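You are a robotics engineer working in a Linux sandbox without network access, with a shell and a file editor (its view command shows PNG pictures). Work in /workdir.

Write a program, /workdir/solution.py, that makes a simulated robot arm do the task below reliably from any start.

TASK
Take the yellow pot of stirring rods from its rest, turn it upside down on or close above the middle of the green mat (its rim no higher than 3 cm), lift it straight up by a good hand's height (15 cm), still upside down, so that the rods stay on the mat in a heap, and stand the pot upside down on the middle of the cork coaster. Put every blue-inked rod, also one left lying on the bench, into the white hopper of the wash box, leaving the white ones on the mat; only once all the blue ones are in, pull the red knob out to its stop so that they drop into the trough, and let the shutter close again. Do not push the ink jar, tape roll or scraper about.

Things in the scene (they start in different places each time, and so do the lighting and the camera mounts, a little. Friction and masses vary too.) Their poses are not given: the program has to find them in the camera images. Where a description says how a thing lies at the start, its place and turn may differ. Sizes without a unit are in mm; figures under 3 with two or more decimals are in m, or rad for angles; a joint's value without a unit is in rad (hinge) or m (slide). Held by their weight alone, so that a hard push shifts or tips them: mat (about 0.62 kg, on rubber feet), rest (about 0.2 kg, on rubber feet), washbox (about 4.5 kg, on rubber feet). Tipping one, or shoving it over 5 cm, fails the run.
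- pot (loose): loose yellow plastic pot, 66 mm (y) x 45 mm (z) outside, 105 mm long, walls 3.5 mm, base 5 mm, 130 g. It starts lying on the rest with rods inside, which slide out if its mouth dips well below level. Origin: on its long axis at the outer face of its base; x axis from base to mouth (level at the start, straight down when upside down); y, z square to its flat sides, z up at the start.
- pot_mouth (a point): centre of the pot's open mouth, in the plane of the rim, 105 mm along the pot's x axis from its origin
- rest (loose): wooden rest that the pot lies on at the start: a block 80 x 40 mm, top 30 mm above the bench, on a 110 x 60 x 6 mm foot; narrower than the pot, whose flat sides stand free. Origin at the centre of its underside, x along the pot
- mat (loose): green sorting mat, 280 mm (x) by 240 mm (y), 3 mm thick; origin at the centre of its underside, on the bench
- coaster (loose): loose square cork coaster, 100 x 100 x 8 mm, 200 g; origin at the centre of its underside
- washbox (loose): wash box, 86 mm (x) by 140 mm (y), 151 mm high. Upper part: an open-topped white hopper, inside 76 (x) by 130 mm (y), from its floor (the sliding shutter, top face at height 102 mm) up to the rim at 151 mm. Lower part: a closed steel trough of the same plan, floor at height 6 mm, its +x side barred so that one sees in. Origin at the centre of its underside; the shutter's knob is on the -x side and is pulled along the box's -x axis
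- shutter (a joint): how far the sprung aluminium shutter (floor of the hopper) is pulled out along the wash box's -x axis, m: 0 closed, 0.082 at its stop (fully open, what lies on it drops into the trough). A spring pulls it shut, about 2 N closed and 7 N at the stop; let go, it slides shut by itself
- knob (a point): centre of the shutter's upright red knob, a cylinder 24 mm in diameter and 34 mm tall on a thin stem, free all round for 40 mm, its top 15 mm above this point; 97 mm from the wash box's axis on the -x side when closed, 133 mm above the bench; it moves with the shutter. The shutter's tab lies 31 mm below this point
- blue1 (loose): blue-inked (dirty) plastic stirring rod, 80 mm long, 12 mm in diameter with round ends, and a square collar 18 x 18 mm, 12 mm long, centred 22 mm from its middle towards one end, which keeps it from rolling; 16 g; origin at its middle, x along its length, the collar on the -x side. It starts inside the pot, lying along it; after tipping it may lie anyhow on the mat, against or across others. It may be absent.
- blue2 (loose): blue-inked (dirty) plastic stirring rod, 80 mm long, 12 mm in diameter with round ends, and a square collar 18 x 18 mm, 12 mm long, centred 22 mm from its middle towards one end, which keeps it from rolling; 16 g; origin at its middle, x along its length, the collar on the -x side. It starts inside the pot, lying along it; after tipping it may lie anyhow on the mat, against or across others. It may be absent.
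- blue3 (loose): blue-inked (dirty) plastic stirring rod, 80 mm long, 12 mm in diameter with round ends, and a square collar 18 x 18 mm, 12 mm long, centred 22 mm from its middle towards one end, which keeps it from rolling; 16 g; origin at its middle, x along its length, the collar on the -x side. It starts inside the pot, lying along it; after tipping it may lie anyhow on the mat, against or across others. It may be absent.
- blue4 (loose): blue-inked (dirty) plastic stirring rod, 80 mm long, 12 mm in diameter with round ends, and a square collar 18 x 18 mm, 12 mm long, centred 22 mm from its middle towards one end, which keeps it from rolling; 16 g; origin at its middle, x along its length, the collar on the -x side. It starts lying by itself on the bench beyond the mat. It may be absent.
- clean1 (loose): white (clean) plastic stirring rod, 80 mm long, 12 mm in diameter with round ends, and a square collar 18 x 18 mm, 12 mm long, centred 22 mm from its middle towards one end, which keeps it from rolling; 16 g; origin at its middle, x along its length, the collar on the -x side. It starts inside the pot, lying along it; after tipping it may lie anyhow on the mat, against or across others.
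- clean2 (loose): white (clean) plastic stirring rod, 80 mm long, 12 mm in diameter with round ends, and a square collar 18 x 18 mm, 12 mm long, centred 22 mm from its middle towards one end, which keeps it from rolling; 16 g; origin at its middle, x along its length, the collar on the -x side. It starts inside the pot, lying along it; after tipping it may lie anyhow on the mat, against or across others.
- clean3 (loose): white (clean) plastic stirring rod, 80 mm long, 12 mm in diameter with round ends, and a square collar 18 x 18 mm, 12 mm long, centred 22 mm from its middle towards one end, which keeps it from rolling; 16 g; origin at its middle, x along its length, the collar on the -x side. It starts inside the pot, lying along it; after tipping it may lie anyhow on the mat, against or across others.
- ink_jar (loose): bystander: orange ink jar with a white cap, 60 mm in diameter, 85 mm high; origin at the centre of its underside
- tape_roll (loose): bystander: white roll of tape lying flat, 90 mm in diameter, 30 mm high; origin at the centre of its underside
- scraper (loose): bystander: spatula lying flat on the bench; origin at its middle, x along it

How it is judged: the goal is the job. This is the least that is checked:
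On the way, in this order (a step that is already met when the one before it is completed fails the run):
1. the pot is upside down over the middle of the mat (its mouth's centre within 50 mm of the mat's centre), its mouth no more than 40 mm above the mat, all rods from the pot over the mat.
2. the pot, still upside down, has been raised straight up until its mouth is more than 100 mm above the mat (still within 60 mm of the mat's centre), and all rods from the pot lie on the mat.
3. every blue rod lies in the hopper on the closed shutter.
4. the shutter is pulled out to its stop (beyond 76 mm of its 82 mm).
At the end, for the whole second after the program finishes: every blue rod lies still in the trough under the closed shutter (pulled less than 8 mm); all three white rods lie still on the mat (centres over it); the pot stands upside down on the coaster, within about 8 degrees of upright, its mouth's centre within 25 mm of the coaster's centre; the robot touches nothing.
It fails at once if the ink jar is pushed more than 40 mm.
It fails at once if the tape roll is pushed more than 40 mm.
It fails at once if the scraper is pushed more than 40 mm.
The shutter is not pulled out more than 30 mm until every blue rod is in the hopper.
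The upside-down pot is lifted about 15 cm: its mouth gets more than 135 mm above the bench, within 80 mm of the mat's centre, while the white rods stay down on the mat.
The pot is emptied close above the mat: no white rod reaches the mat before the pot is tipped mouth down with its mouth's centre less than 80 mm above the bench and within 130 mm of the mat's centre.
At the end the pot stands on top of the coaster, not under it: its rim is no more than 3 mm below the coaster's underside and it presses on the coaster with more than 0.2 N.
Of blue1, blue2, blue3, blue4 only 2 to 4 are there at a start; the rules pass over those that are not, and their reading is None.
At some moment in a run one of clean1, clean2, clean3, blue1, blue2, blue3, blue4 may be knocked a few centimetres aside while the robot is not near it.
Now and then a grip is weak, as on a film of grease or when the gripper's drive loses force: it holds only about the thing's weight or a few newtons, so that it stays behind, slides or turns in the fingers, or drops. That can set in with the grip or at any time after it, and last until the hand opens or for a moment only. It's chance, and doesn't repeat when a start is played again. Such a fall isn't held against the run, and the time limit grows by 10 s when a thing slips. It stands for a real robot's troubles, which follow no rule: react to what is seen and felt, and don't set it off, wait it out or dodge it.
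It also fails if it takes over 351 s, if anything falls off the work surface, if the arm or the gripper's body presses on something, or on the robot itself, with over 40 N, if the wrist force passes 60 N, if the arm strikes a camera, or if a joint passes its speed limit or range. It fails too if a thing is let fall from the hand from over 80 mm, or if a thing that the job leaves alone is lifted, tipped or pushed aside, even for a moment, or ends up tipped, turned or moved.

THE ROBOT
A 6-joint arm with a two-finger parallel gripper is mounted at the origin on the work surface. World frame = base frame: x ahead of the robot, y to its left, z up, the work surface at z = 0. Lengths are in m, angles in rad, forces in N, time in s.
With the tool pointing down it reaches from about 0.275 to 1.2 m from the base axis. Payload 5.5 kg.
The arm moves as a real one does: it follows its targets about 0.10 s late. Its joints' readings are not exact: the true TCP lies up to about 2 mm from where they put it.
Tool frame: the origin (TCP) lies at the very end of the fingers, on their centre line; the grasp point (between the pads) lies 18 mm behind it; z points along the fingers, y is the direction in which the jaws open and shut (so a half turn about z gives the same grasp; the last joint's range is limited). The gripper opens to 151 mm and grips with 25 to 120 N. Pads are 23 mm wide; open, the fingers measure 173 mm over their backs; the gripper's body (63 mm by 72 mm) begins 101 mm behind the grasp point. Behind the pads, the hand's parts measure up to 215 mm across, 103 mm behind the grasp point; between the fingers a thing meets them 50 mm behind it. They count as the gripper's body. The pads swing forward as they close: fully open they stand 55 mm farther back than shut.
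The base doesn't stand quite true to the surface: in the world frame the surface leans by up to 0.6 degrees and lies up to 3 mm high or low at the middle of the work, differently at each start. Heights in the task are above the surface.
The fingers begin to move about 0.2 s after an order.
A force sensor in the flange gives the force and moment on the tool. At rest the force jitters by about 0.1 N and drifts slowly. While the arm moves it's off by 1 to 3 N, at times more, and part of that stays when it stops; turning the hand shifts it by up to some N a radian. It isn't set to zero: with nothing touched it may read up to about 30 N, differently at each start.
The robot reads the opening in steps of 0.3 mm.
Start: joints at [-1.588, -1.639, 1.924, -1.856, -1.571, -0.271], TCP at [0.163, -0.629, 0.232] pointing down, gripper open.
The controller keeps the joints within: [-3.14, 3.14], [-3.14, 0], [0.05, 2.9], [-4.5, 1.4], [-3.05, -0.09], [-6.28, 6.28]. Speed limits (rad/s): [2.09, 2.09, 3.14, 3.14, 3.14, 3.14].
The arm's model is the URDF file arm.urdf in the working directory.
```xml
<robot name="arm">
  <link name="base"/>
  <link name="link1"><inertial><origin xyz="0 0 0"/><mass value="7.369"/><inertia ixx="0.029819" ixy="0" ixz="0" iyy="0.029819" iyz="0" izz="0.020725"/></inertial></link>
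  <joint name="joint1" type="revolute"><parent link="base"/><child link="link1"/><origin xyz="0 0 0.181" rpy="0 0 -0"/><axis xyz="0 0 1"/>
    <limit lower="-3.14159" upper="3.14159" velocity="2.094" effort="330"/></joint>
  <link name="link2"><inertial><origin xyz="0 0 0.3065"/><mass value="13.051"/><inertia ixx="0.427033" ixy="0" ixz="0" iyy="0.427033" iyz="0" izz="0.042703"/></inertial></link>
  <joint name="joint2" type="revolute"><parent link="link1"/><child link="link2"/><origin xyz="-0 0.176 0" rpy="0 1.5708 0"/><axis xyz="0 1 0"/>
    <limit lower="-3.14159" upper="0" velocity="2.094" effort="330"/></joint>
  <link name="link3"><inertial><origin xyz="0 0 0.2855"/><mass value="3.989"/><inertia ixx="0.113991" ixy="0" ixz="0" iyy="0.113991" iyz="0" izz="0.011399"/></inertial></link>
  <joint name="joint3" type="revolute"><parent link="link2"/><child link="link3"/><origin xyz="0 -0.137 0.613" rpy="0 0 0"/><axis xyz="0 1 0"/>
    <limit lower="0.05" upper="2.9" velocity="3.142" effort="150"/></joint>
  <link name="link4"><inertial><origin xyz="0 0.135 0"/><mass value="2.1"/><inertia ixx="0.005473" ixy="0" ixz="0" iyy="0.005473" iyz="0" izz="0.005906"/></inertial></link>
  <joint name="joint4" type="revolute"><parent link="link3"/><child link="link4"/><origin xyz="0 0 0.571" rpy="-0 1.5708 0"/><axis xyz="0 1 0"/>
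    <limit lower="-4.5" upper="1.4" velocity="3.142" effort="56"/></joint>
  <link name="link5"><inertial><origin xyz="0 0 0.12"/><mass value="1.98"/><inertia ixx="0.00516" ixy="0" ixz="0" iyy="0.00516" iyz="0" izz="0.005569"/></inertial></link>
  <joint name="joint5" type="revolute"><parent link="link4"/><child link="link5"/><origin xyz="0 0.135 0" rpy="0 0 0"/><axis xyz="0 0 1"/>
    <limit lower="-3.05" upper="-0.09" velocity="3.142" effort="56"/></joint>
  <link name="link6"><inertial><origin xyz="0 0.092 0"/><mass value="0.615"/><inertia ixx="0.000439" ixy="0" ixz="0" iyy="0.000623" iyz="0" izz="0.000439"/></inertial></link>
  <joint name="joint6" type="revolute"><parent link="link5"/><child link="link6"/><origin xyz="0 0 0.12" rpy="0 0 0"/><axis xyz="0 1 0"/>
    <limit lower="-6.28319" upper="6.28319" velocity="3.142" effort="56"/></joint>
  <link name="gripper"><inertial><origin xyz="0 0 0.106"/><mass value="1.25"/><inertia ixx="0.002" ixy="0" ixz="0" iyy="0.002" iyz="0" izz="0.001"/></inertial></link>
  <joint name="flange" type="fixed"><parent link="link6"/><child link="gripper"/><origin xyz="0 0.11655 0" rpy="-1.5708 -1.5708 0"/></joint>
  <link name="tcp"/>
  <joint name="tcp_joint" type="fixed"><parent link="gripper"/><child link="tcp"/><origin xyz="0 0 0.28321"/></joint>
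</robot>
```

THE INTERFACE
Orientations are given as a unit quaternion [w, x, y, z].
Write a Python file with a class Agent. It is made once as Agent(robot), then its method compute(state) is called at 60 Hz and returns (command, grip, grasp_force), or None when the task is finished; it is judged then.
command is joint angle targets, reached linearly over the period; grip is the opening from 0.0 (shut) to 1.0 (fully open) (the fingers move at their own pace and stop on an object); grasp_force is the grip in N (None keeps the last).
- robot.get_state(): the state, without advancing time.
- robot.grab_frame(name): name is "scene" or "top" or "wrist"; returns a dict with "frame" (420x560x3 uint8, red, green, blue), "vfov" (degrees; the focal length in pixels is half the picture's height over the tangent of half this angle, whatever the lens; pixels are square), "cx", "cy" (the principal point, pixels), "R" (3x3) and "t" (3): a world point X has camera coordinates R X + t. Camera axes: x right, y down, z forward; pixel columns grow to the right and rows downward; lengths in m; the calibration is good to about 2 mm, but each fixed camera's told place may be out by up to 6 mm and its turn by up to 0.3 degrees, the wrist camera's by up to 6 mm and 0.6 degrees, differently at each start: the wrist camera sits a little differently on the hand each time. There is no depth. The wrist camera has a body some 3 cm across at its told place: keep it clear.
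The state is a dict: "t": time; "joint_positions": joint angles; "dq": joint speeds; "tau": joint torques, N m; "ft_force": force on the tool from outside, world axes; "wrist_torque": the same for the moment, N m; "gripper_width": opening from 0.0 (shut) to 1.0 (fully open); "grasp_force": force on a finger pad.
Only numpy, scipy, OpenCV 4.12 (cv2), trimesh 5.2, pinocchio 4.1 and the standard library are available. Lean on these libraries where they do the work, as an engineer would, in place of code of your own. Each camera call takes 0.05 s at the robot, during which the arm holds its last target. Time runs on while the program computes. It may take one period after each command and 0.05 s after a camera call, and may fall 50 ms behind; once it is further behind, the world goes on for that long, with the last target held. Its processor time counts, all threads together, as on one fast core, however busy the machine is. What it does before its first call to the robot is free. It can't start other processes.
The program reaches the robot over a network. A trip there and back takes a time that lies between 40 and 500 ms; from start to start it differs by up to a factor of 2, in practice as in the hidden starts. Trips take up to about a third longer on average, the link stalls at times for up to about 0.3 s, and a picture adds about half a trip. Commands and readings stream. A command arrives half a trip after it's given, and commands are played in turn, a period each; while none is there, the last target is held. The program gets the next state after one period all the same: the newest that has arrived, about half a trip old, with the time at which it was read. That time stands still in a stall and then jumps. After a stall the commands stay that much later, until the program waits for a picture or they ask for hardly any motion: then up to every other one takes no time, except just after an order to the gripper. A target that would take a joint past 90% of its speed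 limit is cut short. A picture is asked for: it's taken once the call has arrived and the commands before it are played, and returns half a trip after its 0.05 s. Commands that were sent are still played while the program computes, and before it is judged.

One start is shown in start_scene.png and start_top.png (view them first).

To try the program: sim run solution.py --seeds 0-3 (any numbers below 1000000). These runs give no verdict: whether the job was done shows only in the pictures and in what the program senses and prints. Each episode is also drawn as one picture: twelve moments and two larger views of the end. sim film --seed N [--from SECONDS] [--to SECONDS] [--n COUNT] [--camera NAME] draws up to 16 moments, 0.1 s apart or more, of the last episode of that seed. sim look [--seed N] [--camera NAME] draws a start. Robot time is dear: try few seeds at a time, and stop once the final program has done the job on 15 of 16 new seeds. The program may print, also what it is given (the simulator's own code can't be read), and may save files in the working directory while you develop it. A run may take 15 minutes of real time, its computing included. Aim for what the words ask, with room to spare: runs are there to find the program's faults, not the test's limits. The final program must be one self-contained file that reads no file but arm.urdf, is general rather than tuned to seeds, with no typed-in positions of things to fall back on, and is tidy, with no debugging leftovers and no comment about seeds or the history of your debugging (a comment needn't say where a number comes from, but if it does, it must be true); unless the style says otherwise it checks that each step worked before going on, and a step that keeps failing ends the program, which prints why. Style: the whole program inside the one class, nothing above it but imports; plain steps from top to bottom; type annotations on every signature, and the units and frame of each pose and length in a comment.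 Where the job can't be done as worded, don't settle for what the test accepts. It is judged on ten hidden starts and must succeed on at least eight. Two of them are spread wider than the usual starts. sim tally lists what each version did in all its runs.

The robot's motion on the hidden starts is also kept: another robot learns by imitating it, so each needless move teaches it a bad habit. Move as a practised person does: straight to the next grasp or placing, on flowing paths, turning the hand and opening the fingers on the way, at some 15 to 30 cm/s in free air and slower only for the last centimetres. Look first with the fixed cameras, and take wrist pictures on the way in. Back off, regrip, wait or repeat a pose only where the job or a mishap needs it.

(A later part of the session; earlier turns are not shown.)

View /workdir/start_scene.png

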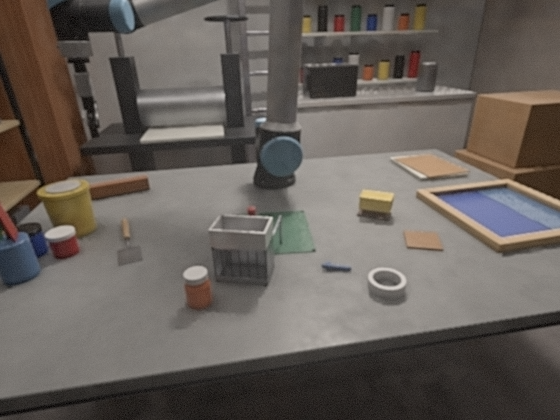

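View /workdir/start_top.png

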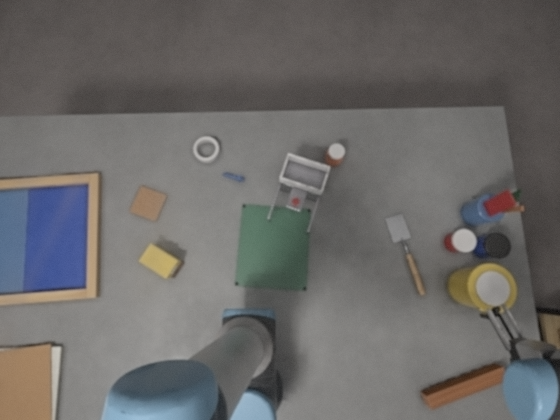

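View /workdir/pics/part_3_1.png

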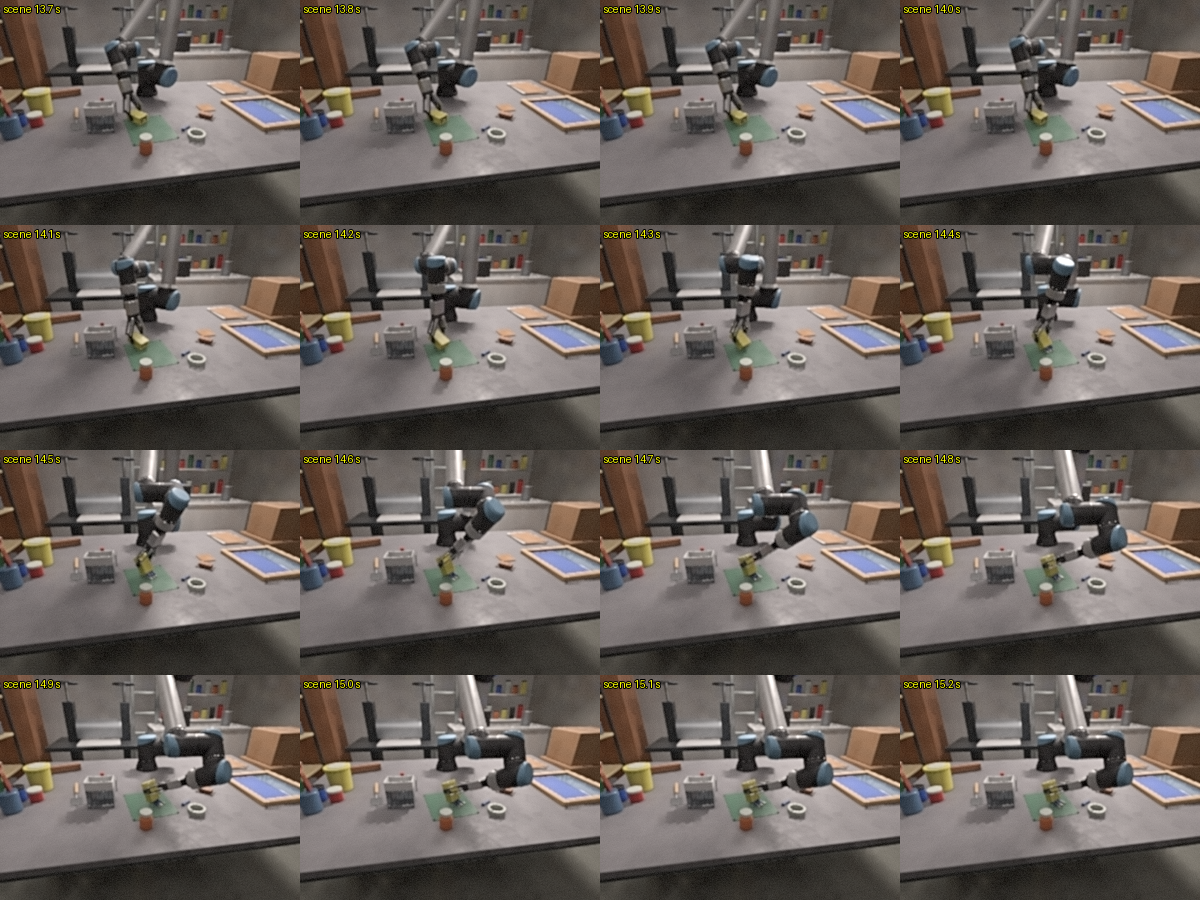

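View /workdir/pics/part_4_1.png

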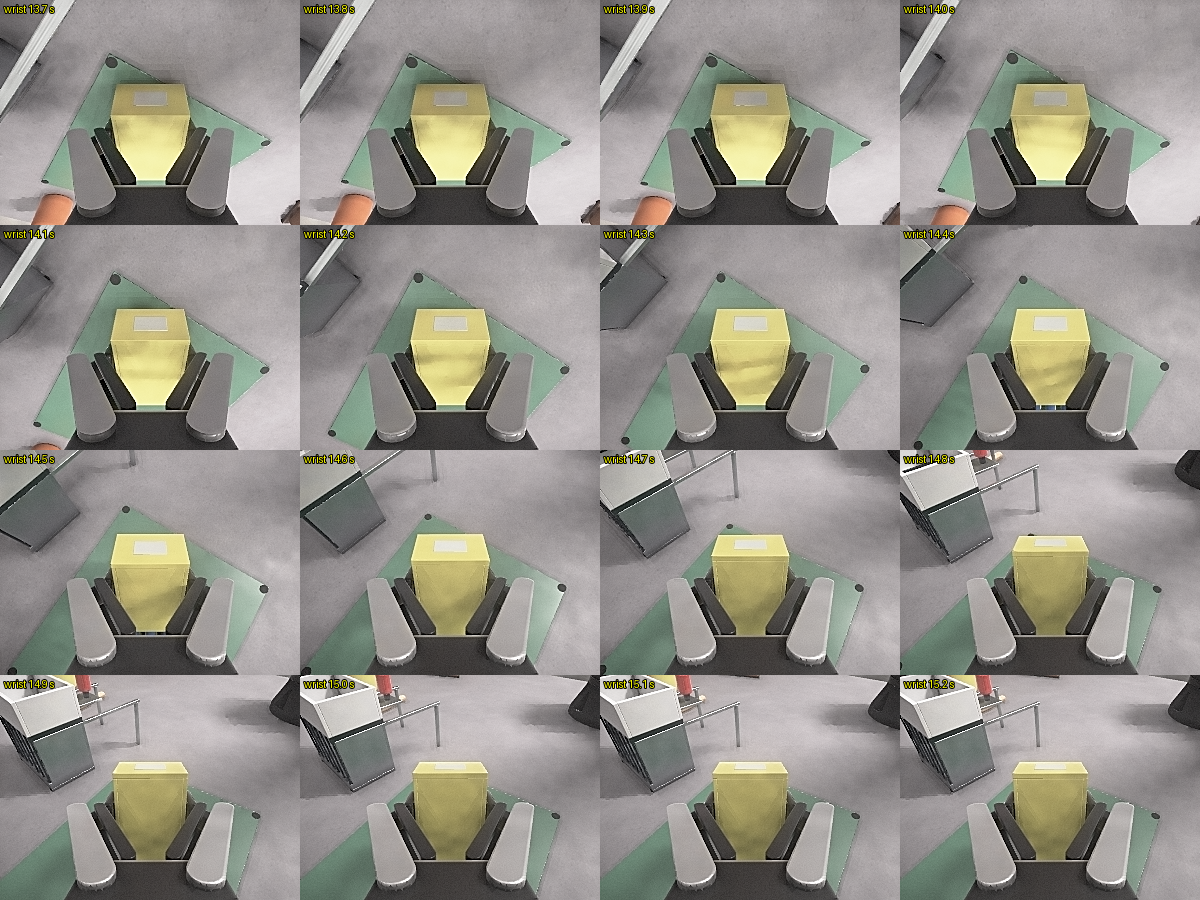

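```bash
cd /workdir; cat > dev/ba.py <<'E'
from k import *
from scipy.optimize import least_squares
from scipy.spatial.transform import Rotation as Ro
S,F=load(glob.glob('data/p1*')[0])
def se3(x):
    T=np.eye(4);T[:3,:3]=Ro.from_rotvec(x[3:6]).as_matrix();T[:3,3]=x[:3];return T
def cam(f):
    C=np.eye(4);C[:3,:3]=f['R'].T;C[:3,3]=-f['R'].T@f['t'];return C
def proj(f,C,X,k=0,fs=0):
    Y=(X-C[:3,3])@C[:3,:3]; n=Y[:,:2]/Y[:,2:]; n=n*(1+k*(n**2).sum(1,keepdims=True))
    return n*210/np.tan(np.radians(f['vfov']/2))*(1+fs)+[f['cx'],f['cy']]
def dots(x): 
    T=se3(x[6:12]); return np.array([[a*x[12],b*x[13],0] for a in(-1,1) for b in(-1,1)])@T[:3,:3].T+T[:3,3]
x0=np.r_[np.zeros(6),.5807,-.0676,.003,0,0,.131,.132,.112,0,0]
obs=[]
for i,f in enumerate(F):
    if f['name']!='wrist': continue
    g=f['frame'].max(2); m=(g<85).astype(np.uint8); P=proj(f,cam(f),dots(x0))
    n,l,s,c=cv2.connectedComponentsWithStats(m)
    for k in range(1,n):
        if 30<s[k,4]<500 and s[k,4]>.68*s[k,2]*s[k,3] and s[k,0]>0 and s[k,1]>0 and s[k,0]+s[k,2]<560:
            d=np.linalg.norm(P-c[k],axis=1)
            if d.min()<25: obs.append((i,d.argmin(),c[k]))
print(len(obs))
def res(x,free):
    X=dots(x); return np.r_[np.concatenate([proj(F[i],cam(F[i])@se3(x),X[j:j+1],*x[14:])[0]-uv for i,j,uv in obs]),x[14:]*(1e-3 if free else 1e4)]
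for free in (1,0):
    r=least_squares(res,x0,args=(free,),loss='soft_l1',f_scale=.5,x_scale=1e-3); x=r.x
    print(x[:3]*1e3,np.degrees(x[3:6]),x[6:9]*1e3,np.degrees(x[9:12]),x[12:],np.median(abs(r.fun)), np.sqrt(np.diag(np.linalg.inv(r.jac.T@r.jac)))*300)
T=se3(x[6:12]); n=T[:3,2]; print('mat z at touch',T[2,3]-(n[0]*(.4807-T[0,3])+n[1]*(.0124-T[1,3]))/n[2])
if __name__=='__main__':
  for (i,j,uv),e in zip(obs,r.fun.reshape(-1,2)): print(i,j,uv.round(1),e.round(2),end=' | ')
  print(F[1]['vfov'],F[1]['cx'],F[1]['cy'])
  D=pickle.load(open(glob.glob('data/p0*')[0],'rb'))
  sheet([cv2.resize(f['frame'][225:365,a:a+280],None,fx=3.3,fy=3.3,interpolation=cv2.INTER_CUBIC) for f in (D['wrist'],F[1],F[3]) for a in (0,280)],2)
E
python dev/ba.py
```

View /workdir/m.png

```text
21
[ 3.4801 -2.3501 -1.0743] [ 0.2333 -0.0057  0.3433] [585.8483 -77.443    2.3621] [0.1111 0.6219 7.7156] [0.1335 0.1144 0.0079 0.0006] 0.09194728027983956 [ 0.6781  0.5671  1.8975  1.3216  1.4803  0.9125  0.1197  0.0969  0.3225
  2.1592  1.7001  0.918   0.2054  0.1782 10.1871  3.3639]
[ 3.5584 -2.3585 -0.069 ] [ 0.2273 -0.0147  0.3539] [585.8224 -77.4459   2.3198] [0.0872 0.6084 7.7083] [ 0.1335  0.1144  0.     -0.    ] 0.10361120902859966 [0.6652 0.5713 0.4513 1.3217 1.4579 0.8966 0.1164 0.0981 0.3153 2.1018
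 1.682  0.907  0.1988 0.1752 0.03   0.03  ]
mat z at touch 0.0035157376467613156
3 0 [397.   14.9] [-0.03  0.  ] | 3 2 [127.1  56.5] [0.07 0.14] | 3 3 [177.5 264.1] [-0.12 -0.1 ] | 11 1 [485.6 258.7] [-0.06 -0.06] | 13 1 [437.5 350.2] [-0.3  0.2] | 18 2 [120.9 204.9] [-0.11 -0.03] | 18 3 [294.6 301.1] [-0.1   0.06] | 21 1 [370.1  13.4] [-0.19 -0.1 ] | 21 0 [137.2  49.3] [ 0.03 -0.02] | 22 1 [143.9  66.9] [ 0.03 -0.08] | 22 2 [407.1 257.6] [0.1  0.01] | 23 1 [100.6  63.2] [-0.2 -0.4] | 23 2 [440.2 304.1] [-0.12  0.03] | 23 0 [150.8 323.6] [0.82 0.36] | 25 2 [71.2 64.9] [0.21 0.17] | 26 3 [128.3  89.2] [-0.11 -0.2 ] | 26 0 [435.3 210.9] [0.1  0.17] | 26 1 [254.9 296.3] [-0.05 -0.04] | 27 2 [140.6 169. ] [-0.09 -0.19] | 30 2 [130.  269.7] [0.29 0.32] | 31 0 [268.  253.8] [ 0.27 -0.14] | 55.6439653731293 281.92528253660885 203.83097798353938
```

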